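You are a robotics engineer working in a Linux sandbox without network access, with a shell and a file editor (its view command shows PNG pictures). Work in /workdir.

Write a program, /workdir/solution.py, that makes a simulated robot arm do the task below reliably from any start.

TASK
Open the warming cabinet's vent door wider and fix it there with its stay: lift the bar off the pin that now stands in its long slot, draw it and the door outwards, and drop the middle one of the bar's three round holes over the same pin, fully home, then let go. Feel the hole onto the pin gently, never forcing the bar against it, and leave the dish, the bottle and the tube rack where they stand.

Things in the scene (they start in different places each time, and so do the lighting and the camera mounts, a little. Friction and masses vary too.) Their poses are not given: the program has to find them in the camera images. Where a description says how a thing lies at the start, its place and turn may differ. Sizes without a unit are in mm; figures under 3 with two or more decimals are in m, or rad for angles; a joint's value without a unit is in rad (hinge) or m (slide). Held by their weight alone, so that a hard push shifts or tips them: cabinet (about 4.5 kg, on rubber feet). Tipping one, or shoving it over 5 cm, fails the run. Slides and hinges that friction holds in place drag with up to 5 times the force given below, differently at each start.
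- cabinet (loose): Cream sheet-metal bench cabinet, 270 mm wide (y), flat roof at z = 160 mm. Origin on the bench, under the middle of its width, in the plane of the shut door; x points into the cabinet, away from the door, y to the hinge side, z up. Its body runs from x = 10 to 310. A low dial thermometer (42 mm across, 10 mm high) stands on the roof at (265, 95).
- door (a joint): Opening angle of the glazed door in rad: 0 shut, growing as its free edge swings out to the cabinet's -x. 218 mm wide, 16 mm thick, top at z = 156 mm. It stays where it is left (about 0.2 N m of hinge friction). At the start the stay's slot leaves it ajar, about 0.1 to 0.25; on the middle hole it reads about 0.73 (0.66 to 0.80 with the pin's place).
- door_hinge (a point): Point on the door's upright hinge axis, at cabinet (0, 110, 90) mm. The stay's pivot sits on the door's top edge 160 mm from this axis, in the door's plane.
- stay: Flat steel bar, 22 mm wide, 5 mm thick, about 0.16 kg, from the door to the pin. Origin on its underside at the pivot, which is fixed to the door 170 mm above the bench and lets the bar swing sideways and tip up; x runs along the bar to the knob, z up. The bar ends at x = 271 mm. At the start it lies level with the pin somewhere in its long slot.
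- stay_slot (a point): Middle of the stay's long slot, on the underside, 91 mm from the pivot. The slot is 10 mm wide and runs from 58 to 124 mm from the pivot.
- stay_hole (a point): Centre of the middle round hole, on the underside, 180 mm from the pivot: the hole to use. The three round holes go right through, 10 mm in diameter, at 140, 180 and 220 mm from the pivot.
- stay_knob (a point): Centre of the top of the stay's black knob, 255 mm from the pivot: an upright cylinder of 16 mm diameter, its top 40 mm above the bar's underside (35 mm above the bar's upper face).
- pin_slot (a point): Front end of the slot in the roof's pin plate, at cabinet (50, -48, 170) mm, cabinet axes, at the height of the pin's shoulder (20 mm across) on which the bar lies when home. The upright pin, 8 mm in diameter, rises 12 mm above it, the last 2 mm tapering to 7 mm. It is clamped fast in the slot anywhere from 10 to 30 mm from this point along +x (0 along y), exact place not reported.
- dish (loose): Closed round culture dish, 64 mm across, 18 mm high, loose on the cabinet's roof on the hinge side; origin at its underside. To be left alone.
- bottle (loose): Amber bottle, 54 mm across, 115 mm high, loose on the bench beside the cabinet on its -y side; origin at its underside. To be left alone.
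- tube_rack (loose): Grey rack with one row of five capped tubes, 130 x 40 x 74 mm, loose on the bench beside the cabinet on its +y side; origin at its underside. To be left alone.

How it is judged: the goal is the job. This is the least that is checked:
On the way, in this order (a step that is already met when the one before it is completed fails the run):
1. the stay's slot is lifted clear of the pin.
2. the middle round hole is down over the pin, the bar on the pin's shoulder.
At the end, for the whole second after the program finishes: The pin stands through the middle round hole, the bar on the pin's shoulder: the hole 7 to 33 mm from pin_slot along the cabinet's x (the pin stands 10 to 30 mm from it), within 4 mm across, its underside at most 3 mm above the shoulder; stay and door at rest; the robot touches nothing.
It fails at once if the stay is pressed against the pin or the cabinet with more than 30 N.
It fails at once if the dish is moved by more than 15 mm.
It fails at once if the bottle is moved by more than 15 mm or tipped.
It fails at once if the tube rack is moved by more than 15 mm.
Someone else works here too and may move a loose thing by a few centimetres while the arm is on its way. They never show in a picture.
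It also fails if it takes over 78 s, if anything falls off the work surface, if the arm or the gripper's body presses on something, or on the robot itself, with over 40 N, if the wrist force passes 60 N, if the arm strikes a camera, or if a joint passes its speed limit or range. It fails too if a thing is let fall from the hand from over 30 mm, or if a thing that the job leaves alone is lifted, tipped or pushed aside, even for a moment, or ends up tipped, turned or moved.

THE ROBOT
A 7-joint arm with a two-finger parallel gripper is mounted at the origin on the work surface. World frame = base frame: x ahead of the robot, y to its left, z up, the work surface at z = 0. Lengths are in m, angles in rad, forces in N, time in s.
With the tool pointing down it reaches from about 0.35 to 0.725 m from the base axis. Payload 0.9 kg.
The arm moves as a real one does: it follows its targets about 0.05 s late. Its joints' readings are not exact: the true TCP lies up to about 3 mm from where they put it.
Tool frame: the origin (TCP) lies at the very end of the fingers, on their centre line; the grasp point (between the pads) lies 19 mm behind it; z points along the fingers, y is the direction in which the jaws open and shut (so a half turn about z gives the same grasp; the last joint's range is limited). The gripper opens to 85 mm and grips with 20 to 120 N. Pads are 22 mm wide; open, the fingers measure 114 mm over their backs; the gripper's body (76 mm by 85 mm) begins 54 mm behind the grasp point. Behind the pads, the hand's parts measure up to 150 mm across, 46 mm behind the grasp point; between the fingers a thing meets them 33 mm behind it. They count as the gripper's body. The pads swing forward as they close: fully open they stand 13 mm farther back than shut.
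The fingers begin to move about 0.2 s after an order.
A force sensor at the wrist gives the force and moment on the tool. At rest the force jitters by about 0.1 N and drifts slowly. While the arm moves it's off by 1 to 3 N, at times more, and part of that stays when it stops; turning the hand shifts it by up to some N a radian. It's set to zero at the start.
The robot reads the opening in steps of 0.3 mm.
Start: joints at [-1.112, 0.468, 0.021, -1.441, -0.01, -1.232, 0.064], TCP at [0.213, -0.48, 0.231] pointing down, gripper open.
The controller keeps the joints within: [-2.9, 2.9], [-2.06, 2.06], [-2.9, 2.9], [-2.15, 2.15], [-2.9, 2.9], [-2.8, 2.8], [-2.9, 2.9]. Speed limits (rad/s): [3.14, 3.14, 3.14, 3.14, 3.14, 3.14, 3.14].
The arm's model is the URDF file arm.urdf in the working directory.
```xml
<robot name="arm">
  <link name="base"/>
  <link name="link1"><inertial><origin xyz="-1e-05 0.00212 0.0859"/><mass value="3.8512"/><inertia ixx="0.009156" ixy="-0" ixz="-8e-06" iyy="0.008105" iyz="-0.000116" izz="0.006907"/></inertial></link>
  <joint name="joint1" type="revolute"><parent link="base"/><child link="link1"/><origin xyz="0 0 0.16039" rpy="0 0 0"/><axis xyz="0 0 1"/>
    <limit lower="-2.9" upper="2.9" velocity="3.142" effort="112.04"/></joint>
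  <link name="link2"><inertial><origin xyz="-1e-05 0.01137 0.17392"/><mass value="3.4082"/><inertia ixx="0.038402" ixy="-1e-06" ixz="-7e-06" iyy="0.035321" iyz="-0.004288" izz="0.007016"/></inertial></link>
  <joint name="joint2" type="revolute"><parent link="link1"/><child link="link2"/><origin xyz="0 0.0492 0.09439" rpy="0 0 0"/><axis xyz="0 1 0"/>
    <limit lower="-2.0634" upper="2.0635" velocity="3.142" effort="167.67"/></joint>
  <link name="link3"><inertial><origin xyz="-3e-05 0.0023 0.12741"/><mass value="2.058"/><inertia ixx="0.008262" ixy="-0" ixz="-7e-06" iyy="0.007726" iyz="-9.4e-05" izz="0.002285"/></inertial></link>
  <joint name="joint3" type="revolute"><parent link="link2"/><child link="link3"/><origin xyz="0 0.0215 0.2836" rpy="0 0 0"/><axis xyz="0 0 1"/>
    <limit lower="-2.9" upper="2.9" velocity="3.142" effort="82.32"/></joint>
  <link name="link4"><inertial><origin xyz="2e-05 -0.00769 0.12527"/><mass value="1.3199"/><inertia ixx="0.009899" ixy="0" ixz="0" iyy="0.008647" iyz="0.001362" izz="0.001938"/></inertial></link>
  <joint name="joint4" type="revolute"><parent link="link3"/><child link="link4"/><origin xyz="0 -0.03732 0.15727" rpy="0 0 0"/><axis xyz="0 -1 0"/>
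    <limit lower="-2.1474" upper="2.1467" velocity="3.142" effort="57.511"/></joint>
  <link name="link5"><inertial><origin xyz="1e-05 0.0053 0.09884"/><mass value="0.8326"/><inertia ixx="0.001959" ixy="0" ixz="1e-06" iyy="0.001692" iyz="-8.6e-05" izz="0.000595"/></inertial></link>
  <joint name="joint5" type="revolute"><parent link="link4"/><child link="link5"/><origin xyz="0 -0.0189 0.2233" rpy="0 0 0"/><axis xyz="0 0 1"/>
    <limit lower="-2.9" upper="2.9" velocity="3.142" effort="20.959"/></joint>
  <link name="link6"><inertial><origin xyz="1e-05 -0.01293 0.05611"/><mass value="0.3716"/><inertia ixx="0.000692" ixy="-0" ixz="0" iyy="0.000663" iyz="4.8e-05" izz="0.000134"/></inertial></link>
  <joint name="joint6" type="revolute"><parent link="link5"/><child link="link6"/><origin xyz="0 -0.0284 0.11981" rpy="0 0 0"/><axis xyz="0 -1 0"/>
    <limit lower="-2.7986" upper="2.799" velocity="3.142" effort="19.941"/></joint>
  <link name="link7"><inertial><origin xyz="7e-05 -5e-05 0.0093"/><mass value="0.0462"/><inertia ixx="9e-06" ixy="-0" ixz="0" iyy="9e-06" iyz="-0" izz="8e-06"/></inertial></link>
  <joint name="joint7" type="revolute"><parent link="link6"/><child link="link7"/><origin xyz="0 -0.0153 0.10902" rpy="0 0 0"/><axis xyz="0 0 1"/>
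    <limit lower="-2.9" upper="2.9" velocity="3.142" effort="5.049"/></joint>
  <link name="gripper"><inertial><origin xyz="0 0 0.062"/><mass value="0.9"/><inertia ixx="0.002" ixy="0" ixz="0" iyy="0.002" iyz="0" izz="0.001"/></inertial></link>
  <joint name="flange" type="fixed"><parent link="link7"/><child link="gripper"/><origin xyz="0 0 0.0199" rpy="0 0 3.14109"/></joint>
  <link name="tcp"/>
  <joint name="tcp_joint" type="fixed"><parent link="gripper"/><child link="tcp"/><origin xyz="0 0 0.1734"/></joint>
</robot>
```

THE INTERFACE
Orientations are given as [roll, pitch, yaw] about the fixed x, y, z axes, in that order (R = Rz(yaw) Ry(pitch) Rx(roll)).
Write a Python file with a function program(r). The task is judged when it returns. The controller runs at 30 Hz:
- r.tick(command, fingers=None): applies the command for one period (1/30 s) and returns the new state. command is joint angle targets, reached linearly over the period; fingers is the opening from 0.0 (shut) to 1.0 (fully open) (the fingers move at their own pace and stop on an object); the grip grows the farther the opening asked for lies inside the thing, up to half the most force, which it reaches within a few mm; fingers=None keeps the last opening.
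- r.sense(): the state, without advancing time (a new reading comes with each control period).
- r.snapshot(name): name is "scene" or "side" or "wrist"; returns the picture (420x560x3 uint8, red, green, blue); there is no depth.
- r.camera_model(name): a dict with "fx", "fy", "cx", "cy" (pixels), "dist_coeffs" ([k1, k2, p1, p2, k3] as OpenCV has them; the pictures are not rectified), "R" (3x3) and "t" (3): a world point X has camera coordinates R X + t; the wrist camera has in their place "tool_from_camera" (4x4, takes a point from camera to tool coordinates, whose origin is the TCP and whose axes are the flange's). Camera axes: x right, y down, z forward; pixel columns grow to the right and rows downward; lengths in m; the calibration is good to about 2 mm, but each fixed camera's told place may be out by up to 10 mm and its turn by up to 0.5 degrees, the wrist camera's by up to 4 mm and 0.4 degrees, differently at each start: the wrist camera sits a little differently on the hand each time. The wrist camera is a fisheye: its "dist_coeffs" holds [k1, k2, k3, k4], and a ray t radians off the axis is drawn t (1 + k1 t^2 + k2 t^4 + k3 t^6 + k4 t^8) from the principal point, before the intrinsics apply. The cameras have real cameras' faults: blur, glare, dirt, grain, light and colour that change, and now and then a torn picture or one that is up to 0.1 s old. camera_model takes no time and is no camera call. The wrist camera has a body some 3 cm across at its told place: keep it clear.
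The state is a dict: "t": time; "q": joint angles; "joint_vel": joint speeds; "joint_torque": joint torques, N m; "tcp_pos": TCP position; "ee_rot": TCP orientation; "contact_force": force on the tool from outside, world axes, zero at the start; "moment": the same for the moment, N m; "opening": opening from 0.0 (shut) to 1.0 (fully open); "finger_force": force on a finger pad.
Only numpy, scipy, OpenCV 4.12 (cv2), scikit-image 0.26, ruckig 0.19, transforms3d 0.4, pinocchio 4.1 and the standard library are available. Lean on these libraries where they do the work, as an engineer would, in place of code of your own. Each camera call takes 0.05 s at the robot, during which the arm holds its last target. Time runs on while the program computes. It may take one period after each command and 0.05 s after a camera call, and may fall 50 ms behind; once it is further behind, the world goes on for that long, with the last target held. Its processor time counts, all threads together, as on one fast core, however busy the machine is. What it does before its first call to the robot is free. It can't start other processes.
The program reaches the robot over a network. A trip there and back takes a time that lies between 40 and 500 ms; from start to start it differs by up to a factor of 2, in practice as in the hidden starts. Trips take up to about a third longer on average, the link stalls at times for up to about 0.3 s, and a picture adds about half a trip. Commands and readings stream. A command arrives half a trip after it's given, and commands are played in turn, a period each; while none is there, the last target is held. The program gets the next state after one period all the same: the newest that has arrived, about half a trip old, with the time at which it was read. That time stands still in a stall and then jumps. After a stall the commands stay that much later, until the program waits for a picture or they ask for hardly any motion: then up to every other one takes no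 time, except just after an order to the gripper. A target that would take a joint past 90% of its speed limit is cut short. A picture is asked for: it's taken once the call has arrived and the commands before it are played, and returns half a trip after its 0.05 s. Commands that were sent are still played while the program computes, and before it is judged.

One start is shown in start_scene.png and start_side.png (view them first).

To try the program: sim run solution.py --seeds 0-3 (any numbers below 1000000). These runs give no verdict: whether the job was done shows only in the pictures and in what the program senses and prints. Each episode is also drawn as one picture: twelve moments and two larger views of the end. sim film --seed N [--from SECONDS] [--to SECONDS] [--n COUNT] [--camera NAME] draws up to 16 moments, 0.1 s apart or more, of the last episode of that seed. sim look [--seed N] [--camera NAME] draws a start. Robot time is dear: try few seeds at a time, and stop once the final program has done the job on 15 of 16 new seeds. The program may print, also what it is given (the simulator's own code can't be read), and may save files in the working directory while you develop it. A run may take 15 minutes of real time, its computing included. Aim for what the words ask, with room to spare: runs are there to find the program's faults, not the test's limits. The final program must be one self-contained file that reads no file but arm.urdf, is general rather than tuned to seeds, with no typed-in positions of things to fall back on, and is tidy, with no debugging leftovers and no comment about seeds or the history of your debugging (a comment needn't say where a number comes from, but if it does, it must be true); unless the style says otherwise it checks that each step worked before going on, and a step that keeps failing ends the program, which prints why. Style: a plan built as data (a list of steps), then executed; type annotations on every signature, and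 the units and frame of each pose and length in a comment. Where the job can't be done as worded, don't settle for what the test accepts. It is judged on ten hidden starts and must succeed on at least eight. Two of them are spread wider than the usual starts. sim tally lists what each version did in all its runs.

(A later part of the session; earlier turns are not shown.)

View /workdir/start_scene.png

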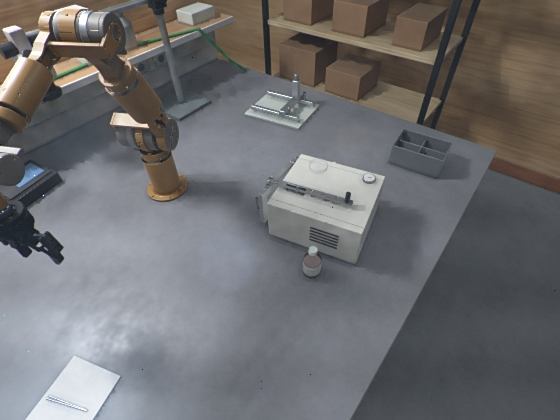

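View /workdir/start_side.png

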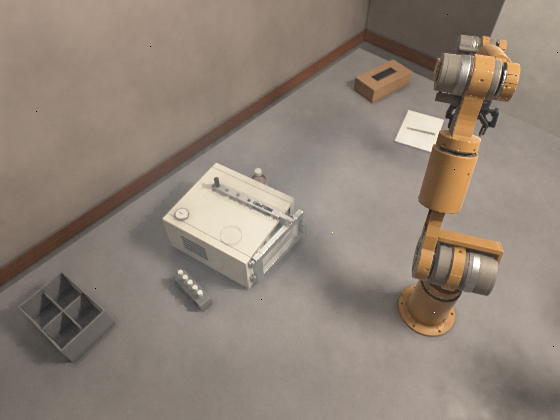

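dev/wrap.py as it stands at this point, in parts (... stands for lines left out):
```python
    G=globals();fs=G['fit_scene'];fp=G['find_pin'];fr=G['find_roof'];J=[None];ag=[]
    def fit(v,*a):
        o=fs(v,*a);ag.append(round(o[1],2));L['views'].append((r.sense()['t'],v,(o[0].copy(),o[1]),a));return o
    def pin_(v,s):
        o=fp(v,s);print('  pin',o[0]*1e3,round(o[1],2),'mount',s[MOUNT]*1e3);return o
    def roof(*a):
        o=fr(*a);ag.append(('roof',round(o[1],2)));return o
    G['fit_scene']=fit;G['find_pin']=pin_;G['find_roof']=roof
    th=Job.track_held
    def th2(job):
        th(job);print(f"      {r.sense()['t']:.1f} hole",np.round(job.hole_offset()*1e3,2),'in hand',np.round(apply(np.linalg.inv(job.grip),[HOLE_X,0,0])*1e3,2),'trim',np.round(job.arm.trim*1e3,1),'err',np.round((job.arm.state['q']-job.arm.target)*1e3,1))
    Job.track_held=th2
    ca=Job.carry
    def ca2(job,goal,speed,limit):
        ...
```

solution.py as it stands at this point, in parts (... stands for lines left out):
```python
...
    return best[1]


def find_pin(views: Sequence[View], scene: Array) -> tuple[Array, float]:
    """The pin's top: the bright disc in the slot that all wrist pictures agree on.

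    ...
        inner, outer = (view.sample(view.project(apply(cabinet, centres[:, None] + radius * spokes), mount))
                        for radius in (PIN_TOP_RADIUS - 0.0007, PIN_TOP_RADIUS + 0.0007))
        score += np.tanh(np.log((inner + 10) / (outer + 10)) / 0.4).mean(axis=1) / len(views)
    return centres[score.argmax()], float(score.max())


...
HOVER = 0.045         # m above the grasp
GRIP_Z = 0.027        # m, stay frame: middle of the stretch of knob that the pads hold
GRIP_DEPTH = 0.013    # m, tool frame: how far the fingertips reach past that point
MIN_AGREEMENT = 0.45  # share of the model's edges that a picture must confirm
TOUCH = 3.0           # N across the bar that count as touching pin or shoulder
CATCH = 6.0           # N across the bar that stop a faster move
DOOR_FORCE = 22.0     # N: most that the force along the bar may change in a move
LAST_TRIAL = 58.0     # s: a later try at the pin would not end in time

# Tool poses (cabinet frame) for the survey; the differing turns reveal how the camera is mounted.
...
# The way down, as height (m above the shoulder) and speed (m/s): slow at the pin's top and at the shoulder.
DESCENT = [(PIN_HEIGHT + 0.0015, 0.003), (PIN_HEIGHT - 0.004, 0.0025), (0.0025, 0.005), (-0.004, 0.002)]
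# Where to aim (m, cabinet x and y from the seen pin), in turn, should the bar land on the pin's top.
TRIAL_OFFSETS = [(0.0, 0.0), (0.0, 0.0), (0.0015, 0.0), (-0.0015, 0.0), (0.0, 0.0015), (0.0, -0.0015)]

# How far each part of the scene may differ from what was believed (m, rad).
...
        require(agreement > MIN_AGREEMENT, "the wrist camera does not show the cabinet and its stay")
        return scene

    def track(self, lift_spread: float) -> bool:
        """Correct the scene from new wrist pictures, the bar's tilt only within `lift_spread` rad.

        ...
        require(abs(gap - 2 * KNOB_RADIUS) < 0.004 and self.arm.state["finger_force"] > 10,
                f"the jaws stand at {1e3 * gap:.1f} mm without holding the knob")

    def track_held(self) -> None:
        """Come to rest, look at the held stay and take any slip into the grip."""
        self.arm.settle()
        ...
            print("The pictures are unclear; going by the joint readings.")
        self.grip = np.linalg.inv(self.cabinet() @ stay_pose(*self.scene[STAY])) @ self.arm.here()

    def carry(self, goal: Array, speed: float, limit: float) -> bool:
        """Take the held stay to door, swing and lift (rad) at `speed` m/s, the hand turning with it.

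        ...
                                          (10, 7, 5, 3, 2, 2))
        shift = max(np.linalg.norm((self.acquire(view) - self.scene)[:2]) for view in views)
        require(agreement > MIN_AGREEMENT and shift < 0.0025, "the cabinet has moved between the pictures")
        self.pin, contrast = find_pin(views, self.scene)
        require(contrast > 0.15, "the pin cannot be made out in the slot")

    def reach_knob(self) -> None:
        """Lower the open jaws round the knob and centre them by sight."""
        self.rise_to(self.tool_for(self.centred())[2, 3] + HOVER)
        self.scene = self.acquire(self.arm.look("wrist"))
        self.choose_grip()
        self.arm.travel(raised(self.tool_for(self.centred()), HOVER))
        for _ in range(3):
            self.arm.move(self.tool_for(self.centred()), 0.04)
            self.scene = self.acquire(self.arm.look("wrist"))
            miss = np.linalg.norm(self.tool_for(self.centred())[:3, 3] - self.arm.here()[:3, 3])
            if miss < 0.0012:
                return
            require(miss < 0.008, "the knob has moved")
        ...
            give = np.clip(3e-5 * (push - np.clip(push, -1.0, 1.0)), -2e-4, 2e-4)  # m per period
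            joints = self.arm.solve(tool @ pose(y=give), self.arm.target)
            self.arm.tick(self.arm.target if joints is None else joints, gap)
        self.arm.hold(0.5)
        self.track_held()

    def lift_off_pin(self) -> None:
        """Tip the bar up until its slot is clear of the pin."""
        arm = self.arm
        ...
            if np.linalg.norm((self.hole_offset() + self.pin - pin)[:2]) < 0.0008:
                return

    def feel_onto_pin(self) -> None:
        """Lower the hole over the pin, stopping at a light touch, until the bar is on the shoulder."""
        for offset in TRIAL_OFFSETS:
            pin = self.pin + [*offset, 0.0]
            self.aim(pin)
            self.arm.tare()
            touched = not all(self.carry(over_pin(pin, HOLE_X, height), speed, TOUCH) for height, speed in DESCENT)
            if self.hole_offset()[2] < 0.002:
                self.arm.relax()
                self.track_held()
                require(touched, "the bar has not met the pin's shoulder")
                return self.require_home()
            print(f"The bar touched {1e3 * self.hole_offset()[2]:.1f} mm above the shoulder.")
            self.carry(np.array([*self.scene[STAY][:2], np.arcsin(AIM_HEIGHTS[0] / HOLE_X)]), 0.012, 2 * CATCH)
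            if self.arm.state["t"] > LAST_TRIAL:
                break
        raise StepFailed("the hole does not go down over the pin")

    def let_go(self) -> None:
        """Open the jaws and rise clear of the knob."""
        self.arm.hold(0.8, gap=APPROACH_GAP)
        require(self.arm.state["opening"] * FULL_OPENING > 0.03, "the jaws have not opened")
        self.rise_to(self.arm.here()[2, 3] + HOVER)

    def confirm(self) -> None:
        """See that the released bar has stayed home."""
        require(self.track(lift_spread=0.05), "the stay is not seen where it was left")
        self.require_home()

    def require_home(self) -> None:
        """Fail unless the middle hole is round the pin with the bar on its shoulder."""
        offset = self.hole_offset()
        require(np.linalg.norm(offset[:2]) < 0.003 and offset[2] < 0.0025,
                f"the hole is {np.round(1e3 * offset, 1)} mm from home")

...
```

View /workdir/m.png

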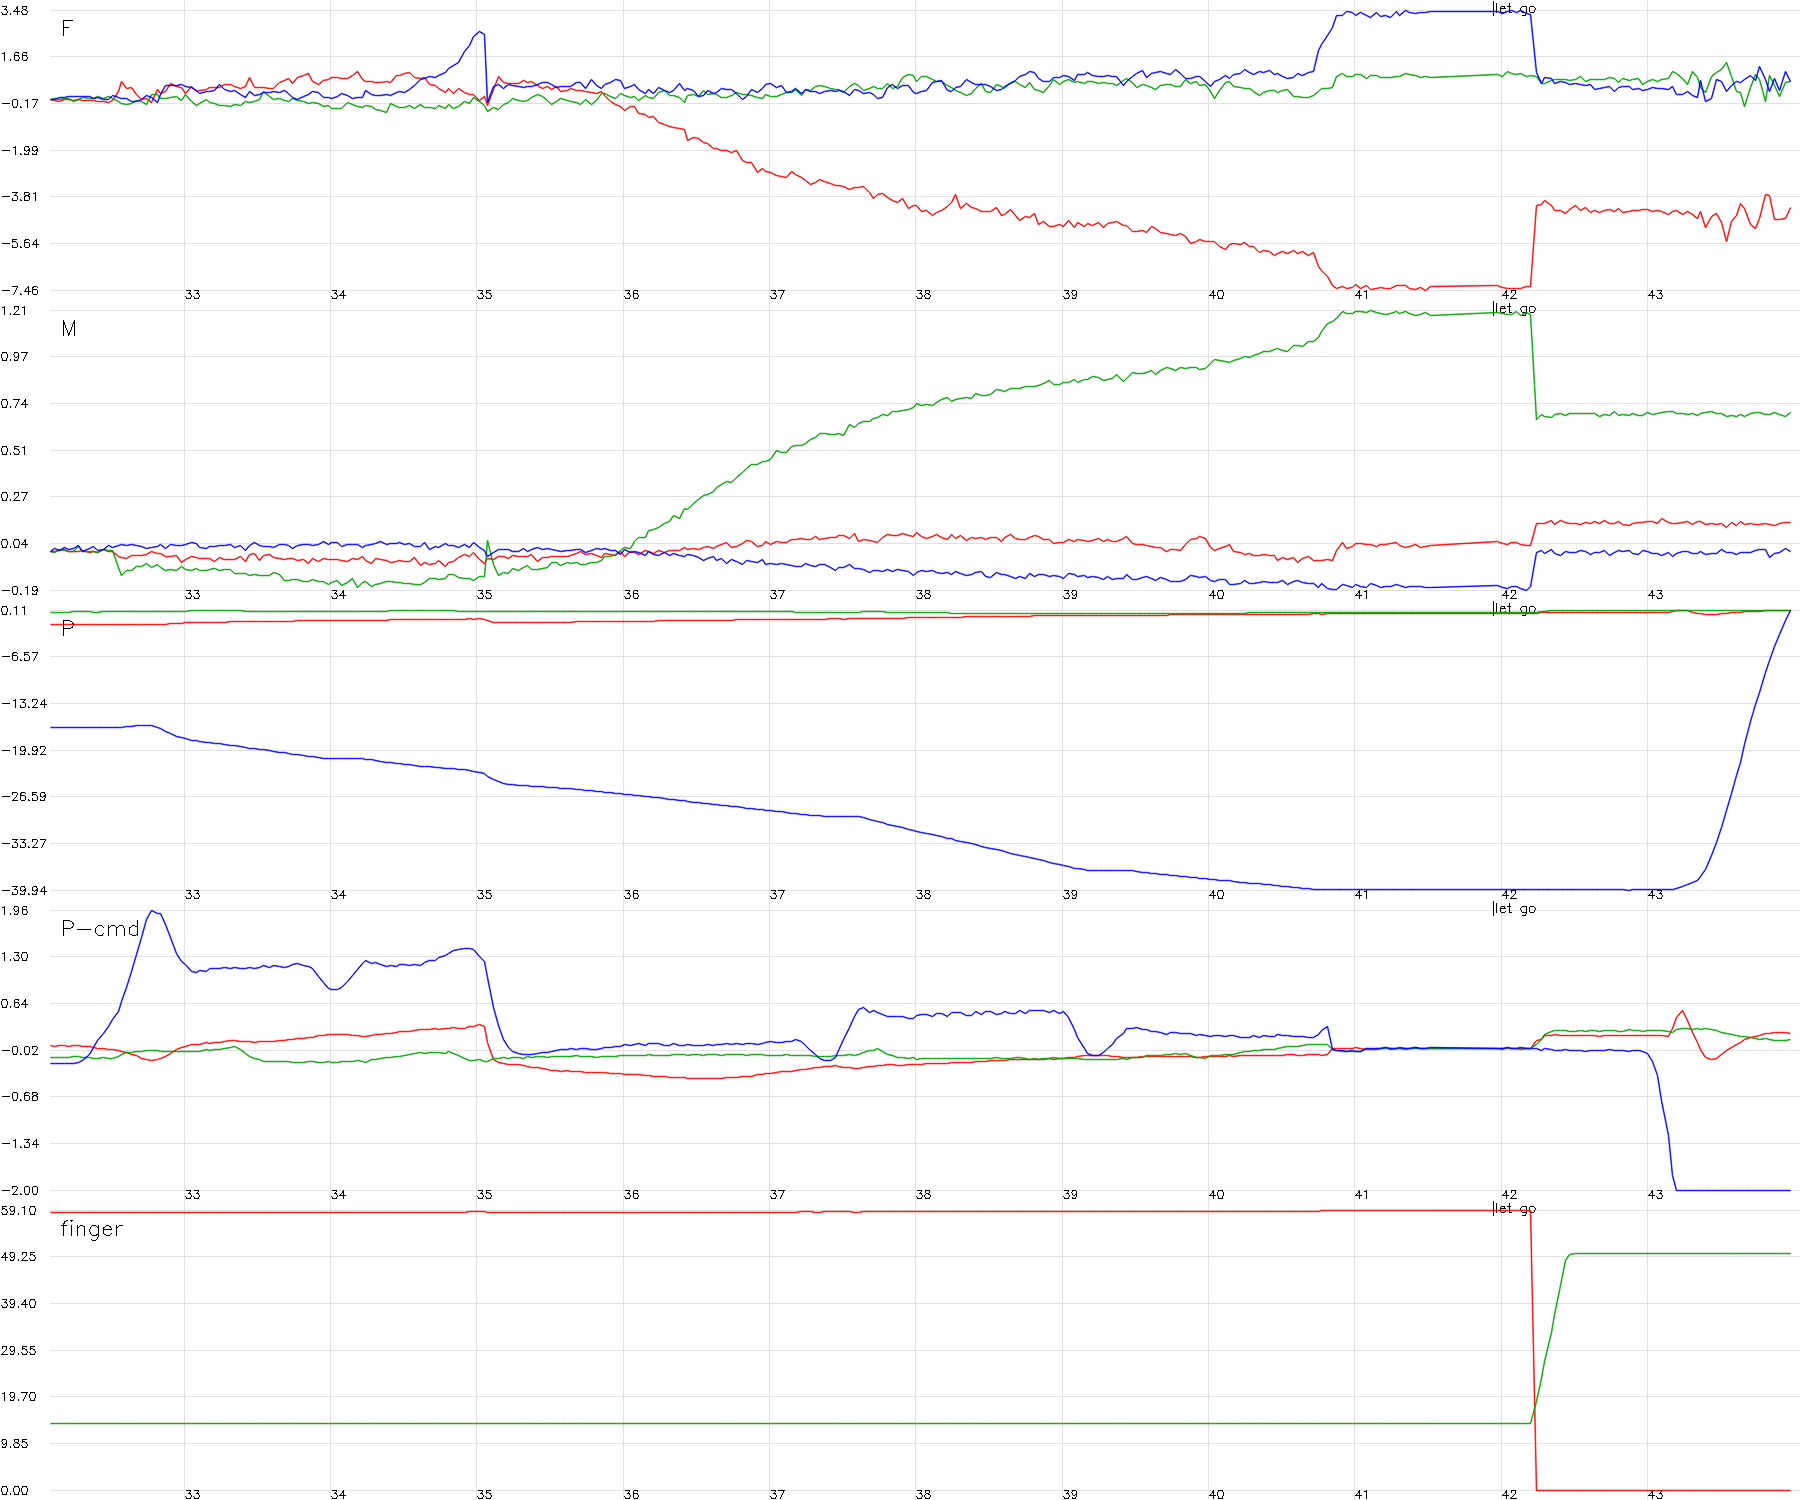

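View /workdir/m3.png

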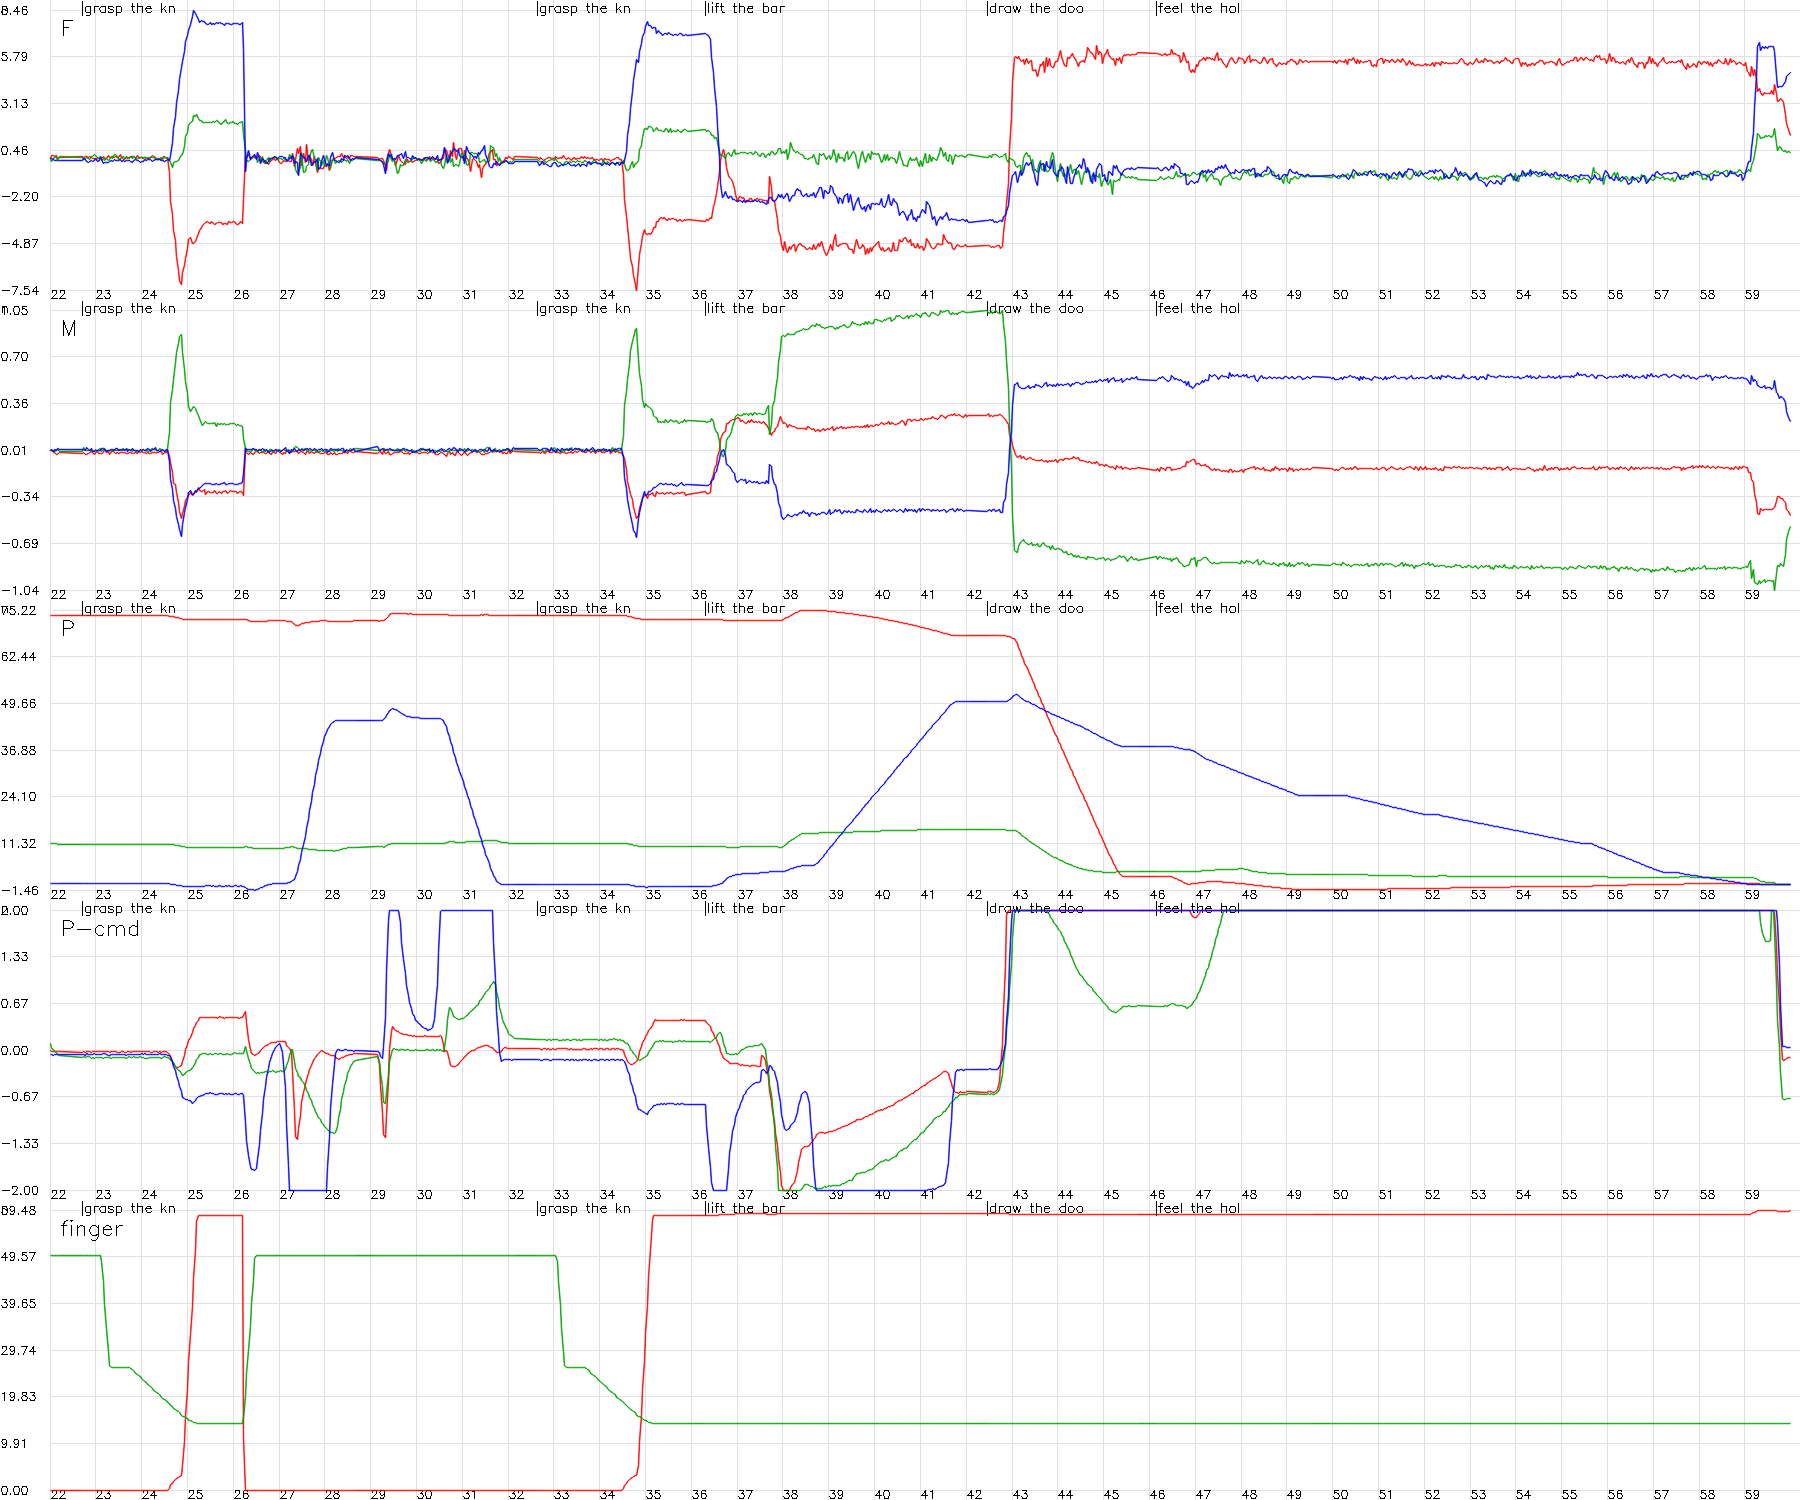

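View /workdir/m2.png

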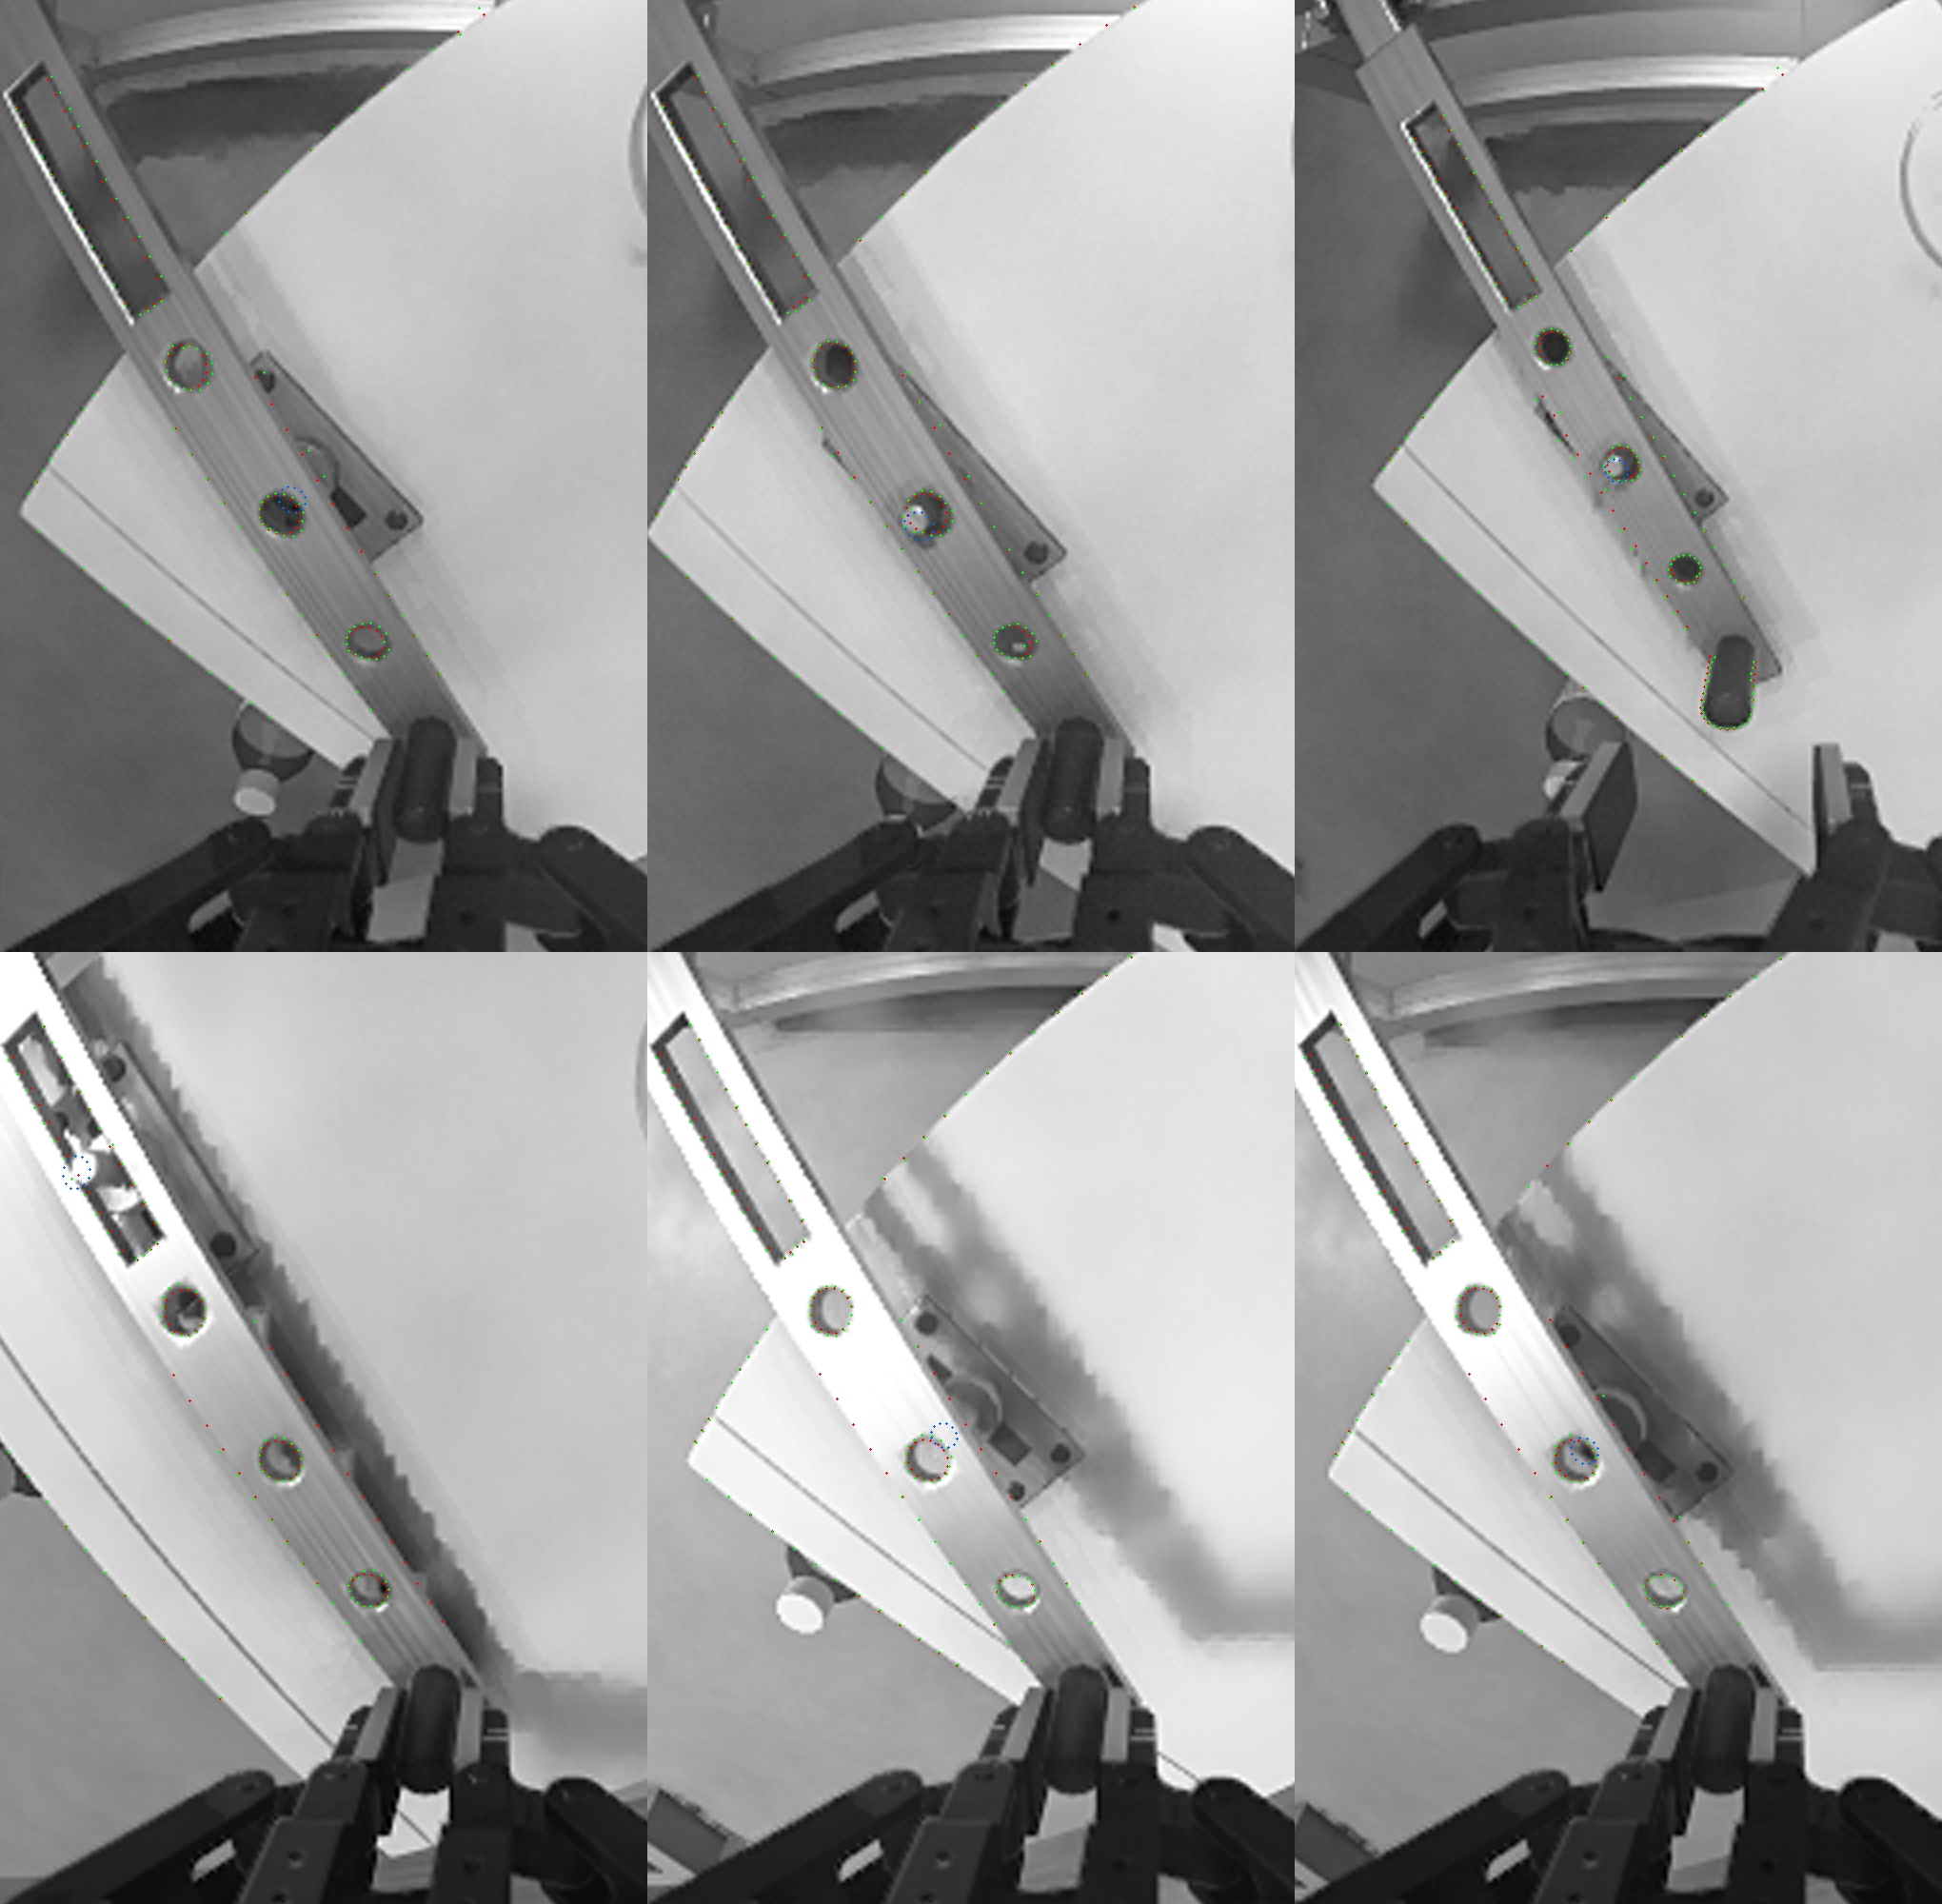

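```bash
cd /workdir; python3 - <<'E'
exec(open('dev/ed.py').read())
between("def find_pin(","    centres =",'''def find_pin(views: Sequence[View], scene: Array, x_range: Sequence[float]) -> tuple[Array, float]:
    """The pin's top: the bright disc in the slot, within `x_range` (m, cabinet frame), that
    the wrist pictures agree on. Returns its centre (m, cabinet frame) and the contrast at its rim."""
    x, y = np.meshgrid(np.arange(*x_range, 0.0002), PIN_Y + np.arange(-0.0016, 0.0017, 0.0002))
''')
rep("    return centres[score.argmax()], float(score.max())","    best = centres[score.argmax()]\n    return np.array([best[0], PIN_Y, best[2]]), float(score.max())  # the plate's slot fixes the pin's y")
rep("find_pin(views, self.scene)\n        require(contrast > 0.15","find_pin(views, self.scene, np.add(PIN_X_RANGE, (-0.004, 0.004)))\n        require(contrast > MIN_CONTRAST")
rep("TOUCH = 3.0 ","MIN_CONTRAST = 0.25   # at the rim of the pin's top, as find_pin scores it\nTOUCH = 3.0 ")
rep('''            self.scene = self.acquire(self.arm.look("wrist"))
            miss = np.linalg.norm(self.tool_for(self.centred())[:3, 3] - self.arm.here()[:3, 3])
            if miss < 0.0012:
''','''            view = self.arm.look("wrist")
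            self.scene = self.acquire(view)
            miss = np.linalg.norm(self.tool_for(self.centred())[:3, 3] - self.arm.here()[:3, 3])
            if miss < 0.0012:
                # The hole will be aimed from this side, so the pin is best measured from here too.
                pin, contrast = find_pin([view], self.scene, self.pin[0] + np.array([-0.001, 0.001]))
                if contrast > MIN_CONTRAST:
                    self.pin = pin
''')
rep("def track(self, lift_spread: float) -> bool:","def track(self, lift_spread: float = 0.0) -> bool:")
between("    def track_held","    def carry(",'''    def measure_grip(self) -> None:
        """See how the stay lies in the hand, its tilt being known already."""
        self.require_knob()
        if not self.track():
            print("The pictures are unclear; going by the joint readings.")
        self.grip = np.linalg.inv(self.cabinet() @ stay_pose(*self.scene[STAY])) @ self.arm.here()

    def track_held(self) -> None:
        """Come to rest and update the held stay: its tilt from the joints, the rest by sight."""
        self.arm.settle()
        self.reckon()
        self.measure_grip()

''')
rep("        self.arm.hold(0.5)\n        self.track_held()\n","        self.arm.hold(0.5)\n        self.scene[STAY] = self.centred()\n        self.measure_grip()\n")
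between("    def feel_onto_pin","    def let_go",'''    def feel_onto_pin(self) -> None:
        """Lower the hole over the pin, stopping at a light touch, until the bar is on the shoulder."""
        trials, offset = deque(TRIAL_OFFSETS), np.zeros(3)  # m, cabinet axes, from the seen pin
        while self.arm.state["t"] < LAST_TRIAL:
            pin = self.pin + offset
            self.aim(pin)
            self.arm.tare()
            touched = not all(self.carry(over_pin(pin, HOLE_X, level), speed, TOUCH) for level, speed in DESCENT)
            height = self.hole_offset()[2]
            if height < HOME_HEIGHT:
                self.arm.relax()
                self.track_held()
                require(touched, "the bar has not met the pin's shoulder")
                self.require_home()
                return
            sideways = stay_pose(*self.scene[STAY])[:3, 1]
            push = self.arm.hold(0.2) @ self.cabinet()[:3, :3] @ sideways
            print(f"Touched {1e3 * height:.1f} mm above the shoulder with {push:.1f} N sideways; lifting again.")
            self.carry(np.array([*self.scene[STAY][:2], np.arcsin(AIM_HEIGHTS[0] / HOLE_X)]), 0.012, 2 * CATCH)
            if abs(push) > SIDE_TOUCH:  # the pin's flank shows the way
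                offset = offset + 0.0008 * np.sign(push) * sideways
            elif abs(height - PIN_HEIGHT) < 0.002:  # flat on the pin's top
                require(trials, "the hole is nowhere near where the pin was seen")
                offset = np.array([*trials.popleft(), 0.0])
        raise StepFailed("the hole does not go down over the pin in time")

''')
rep("offset[2] < 0.0025","offset[2] < HOME_HEIGHT")
rep("CATCH = 6.0 ","SIDE_TOUCH = 1.3      # N sideways that show on which side the pin is\nCATCH = 6.0 ")
rep("MIN_AGREEMENT = 0.45 ","HOME_HEIGHT = 0.002   # m above the shoulder below which the bar counts as home\nMIN_AGREEMENT = 0.45 ")
rep("[(0.0, 0.0), (0.0, 0.0), (0.0015, 0.0), (-0.0015, 0.0), (0.0, 0.0015), (0.0, -0.0015)]","[(0.0018, 0.0), (-0.0018, 0.0), (0.0, 0.0018), (0.0, -0.0018)]")
rep("LAST_TRIAL = 58.0 ","LAST_TRIAL = 57.0 ")
save()
w=open('dev/wrap.py').read()
w=w.replace("def pin_(v,s):\n        o=fp(v,s)","def pin_(v,s,x):\n        o=fp(v,s,x)").replace("th=Job.track_held","th=Job.measure_grip").replace("Job.track_held=th2","Job.measure_grip=th2")
open('dev/wrap.py','w').write(w)
open('dev/f1.py','w').write('''
_ft=Job.feel_onto_pin
def _f(self):
    self.pin=self.pin+np.array(ERR);_ft(self)
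PLAN[6]=Step(PLAN[6].name,_f,1)
''')
E
(cat solution.py dev/f1.py; echo "ERR=[0,-.0012,0]"; cat dev/wrap.py) > dev/b.py
(cat solution.py dev/f1.py; echo "ERR=[.0026,0,0]"; cat dev/wrap.py) > dev/a.py
sim run dev/b.py --seeds 8 | cut -c1-130; sim run dev/a.py --seeds 10 | cut -c1-130
```

```text
seed 8: ran (44.65 s, 1.06 s of it while the program computed)
  peaks (forces smoothed over 0.04 s; joint_speed as a share of its limit): {'wrist_N': 4.41, 'joint_speed': 0.42}
  printed:
      2.2 locate the dF  1.7 stay [0. 0. 0.] hole [180. -50.   0.] 1 [0.78]
      pin [ 67. -48. 182.] 0.72 mount [ 1.4888 -1.6565  0.1214  3.0431 -2.967  -1.9051]
     10.7 survey the dF 11.8 stay [ 0.2209 -0.0313  0.    ] hole [77.9 -3.7  0. ] 0.76 [0.86, 0.95, 0.86, 0.94, 0.89]
      pin [ 67.6 -48.  182. ] 0.59 mount [ 1.4888 -1.6565  0.1214  3.0431 -2.967  -1.9051]
     14.5 reach the  dF  1.3 stay [ 0.2164 -0.0313  0.    ] hole [78.  -3.9  0. ] 0.63 [0.89, 0.73]
          17.9 hole [77.92 -2.11  0.  ] in hand [ 71.82 -32.8   -3.97] trim [0. 0. 0. 0. 0. 0. 0.] err [ 0.2  0.1  0.2 -0.  -0.  -
     17.9 grasp the  dF  2.8 stay [ 0.217  -0.0214  0.    ] hole [77.9 -2.1  0. ] 0.67 []
          23.2 hole [74.74 -1.45 34.42] in hand [ 71.54 -32.68  -3.67] trim [ 0.2  0.6  0.   0.6  0.2 -0.8 -0.3] err [ 0.3  0.2 -0
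     23.2 lift the b dF  6.0 stay [ 0.2161 -0.0179  0.1924] hole [74.7 -1.4 34.4] 0.78 []
          27.0 hole [-0.22  0.25 23.92] in hand [ 71.74 -32.59  -4.05] trim [ 0.1  0.4  0.   0.3  0.2  0.1 -0.2] err [ 0.2  0.3 -0
     27.0 draw the d dF  3.3 stay [ 0.7308 -0.2182  0.1333] hole [-0.2  0.2 23.9] 0.67 []
          30.1 hole [ 0.4  -0.12 17.07] in hand [ 71.67 -32.56  -4.13] trim [-0.3  0.2  0.   0.4  0.1  0.2 -0.2] err [-0.3  0.4  0
          entry max miss [0.25 0.12]
          touch at [-0.2 -0.1  0.2] peak Fz 4.7
          40.3 hole [-0.15 -0.19  0.17] in hand [ 71.45 -32.61  -3.97] trim [0. 0. 0. 0. 0. 0. 0.] err [ 0.  0.  0.  0. -0.  0. -0
     40.3 feel the h dF  9.3 stay [ 0.7392 -0.2306  0.001 ] hole [-0.2 -0.2  0.2] 0.58 []
     42.9 let go     dF  3.5 stay [ 0.7392 -0.2306  0.001 ] hole [-0.2 -0.2  0.2] 1 []
     43.3 confirm    dF  0.0 stay [ 0.7407 -0.2272 -0.0015] hole [-0.2  0.6 -0.3] 0.69 []
    Done: the door stands at 0.74 rad on the middle hole.
    data/run_433_52.pkl [ 0.4331  0.0517  0.0001  0.0032 -0.0062  0.1727]
seed 8 drawn, picture: /workdir/pics/film_26_8.png
1 run
seed 10: ran (59.19 s, 1.0 s of it while the program computed)
  peaks (forces smoothed over 0.04 s; joint_speed as a share of its limit): {'wrist_N': 6.47, 'joint_speed': 0.42}
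  printed:
      2.2 locate the dF  1.4 stay [0. 0. 0.] hole [180. -50.   0.] 1 [0.86]
      pin [ 62.2 -48.  182. ] 0.68 mount [ 2.7412 -2.2349 -3.8496  1.1931  1.7008  0.4893]
     10.9 survey the dF  5.9 stay [ 0.1623 -0.0045  0.    ] hole [91.9 -0.7  0. ] 0.81 [0.82, 0.9, 0.83, 0.9, 0.86]
      pin [ 62.4 -48.  182. ] 0.46 mount [ 2.7412 -2.2349 -3.8496  1.1931  1.7008  0.4893]
     14.7 reach the  dF  1.2 stay [ 0.1564 -0.0031  0.    ] hole [92.7 -0.6  0. ] 0.82 [0.86, 0.72]
          18.2 hole [92.79  0.05  0.  ] in hand [ 71.91 -31.97  -3.87] trim [0. 0. 0. 0. 0. 0. 0.] err [-0.   0.1  0.2  0.  -0.  -
     18.2 grasp the  dF  3.1 stay [0.1557 0.0006 0.    ] hole [92.8  0.   0. ] 0.79 []
          23.8 hole [88.4  -0.2  36.27] in hand [ 72.47 -32.56  -3.98] trim [ 0.1 -0.1  0.  -0.2  0.1  0.2 -0. ] err [ 0.3 -0.5 -0
     23.8 lift the b dF  6.8 stay [ 0.1601 -0.0014  0.2029] hole [88.4 -0.2 36.3] 0.86 []
          28.2 hole [-0.12 -0.08 23.86] in hand [ 72.17 -32.39  -4.02] trim [-0.   0.5  0.   0.2  0.2 -0.1 -0.1] err [ 0.   0.4 -0
     28.2 draw the d dF  2.8 stay [ 0.766  -0.2421  0.133 ] hole [-0.1 -0.1 23.9] 0.65 []
          31.4 hole [-0.01  0.15 16.89] in hand [ 72.23 -32.45  -4.09] trim [-0.3  0.4  0.   0.5  0.2  0.2 -0.4] err [-0.4  0.7  0
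          entry max miss [0.2 0. ]
          touch at [ 0.2 -0.  12.3] peak Fz 4.5
    Touched 12.3 mm above the shoulder with -0.4 N sideways; lifting again.
          37.5 hole [ 2.3   0.21 16.92] in hand [ 72.22 -32.66  -4.17] trim [ 0.   1.3  0.   1.8  0.6  0.  -0.3] err [ 0.4  1.3  0
          entry max miss [2.3  0.28]
          touch at [ 2.3 -0.3 12.7] peak Fz 6.1
    Touched 12.7 mm above the shoulder with 0.4 N sideways; lifting again.
          44.5 hole [-2.27  0.08 17.09] in hand [ 72.13 -32.55  -3.98] trim [ 0.3 -0.4  0.  -1.1  0.2 -1.1  0.3] err [ 0.4 -1.  -0
          entry max miss [1.98 0.2 ]
          touch at [-1.9 -0.1  0.4] peak Fz 4.0
          54.7 hole [-2.04  0.17  0.44] in hand [ 72.11 -32.25  -3.99] trim [0. 0. 0. 0. 0. 0. 0.] err [-0.  0.  0.  0.  0. -0.  0
     54.7 feel the h dF  8.3 stay [ 0.7732 -0.2431  0.0025] hole [-2.   0.2  0.4] 0.65 []
     57.3 let go     dF  4.6 stay [ 0.7732 -0.2431  0.0025] hole [-2.   0.2  0.4] 1 []
     57.8 confirm    dF  0.0 stay [ 0.7707 -0.2414 -0.0025] hole [-1.7  0.2 -0.4] 0.84 []
    Done: the door stands at 0.77 rad on the middle hole.
    data/run_462_-96.pkl [ 0.4621 -0.0957  0.0012  0.0048 -0.0051 -0.2086]
seed 10 drawn, picture: /workdir/pics/film_27_10.png
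1 run
```

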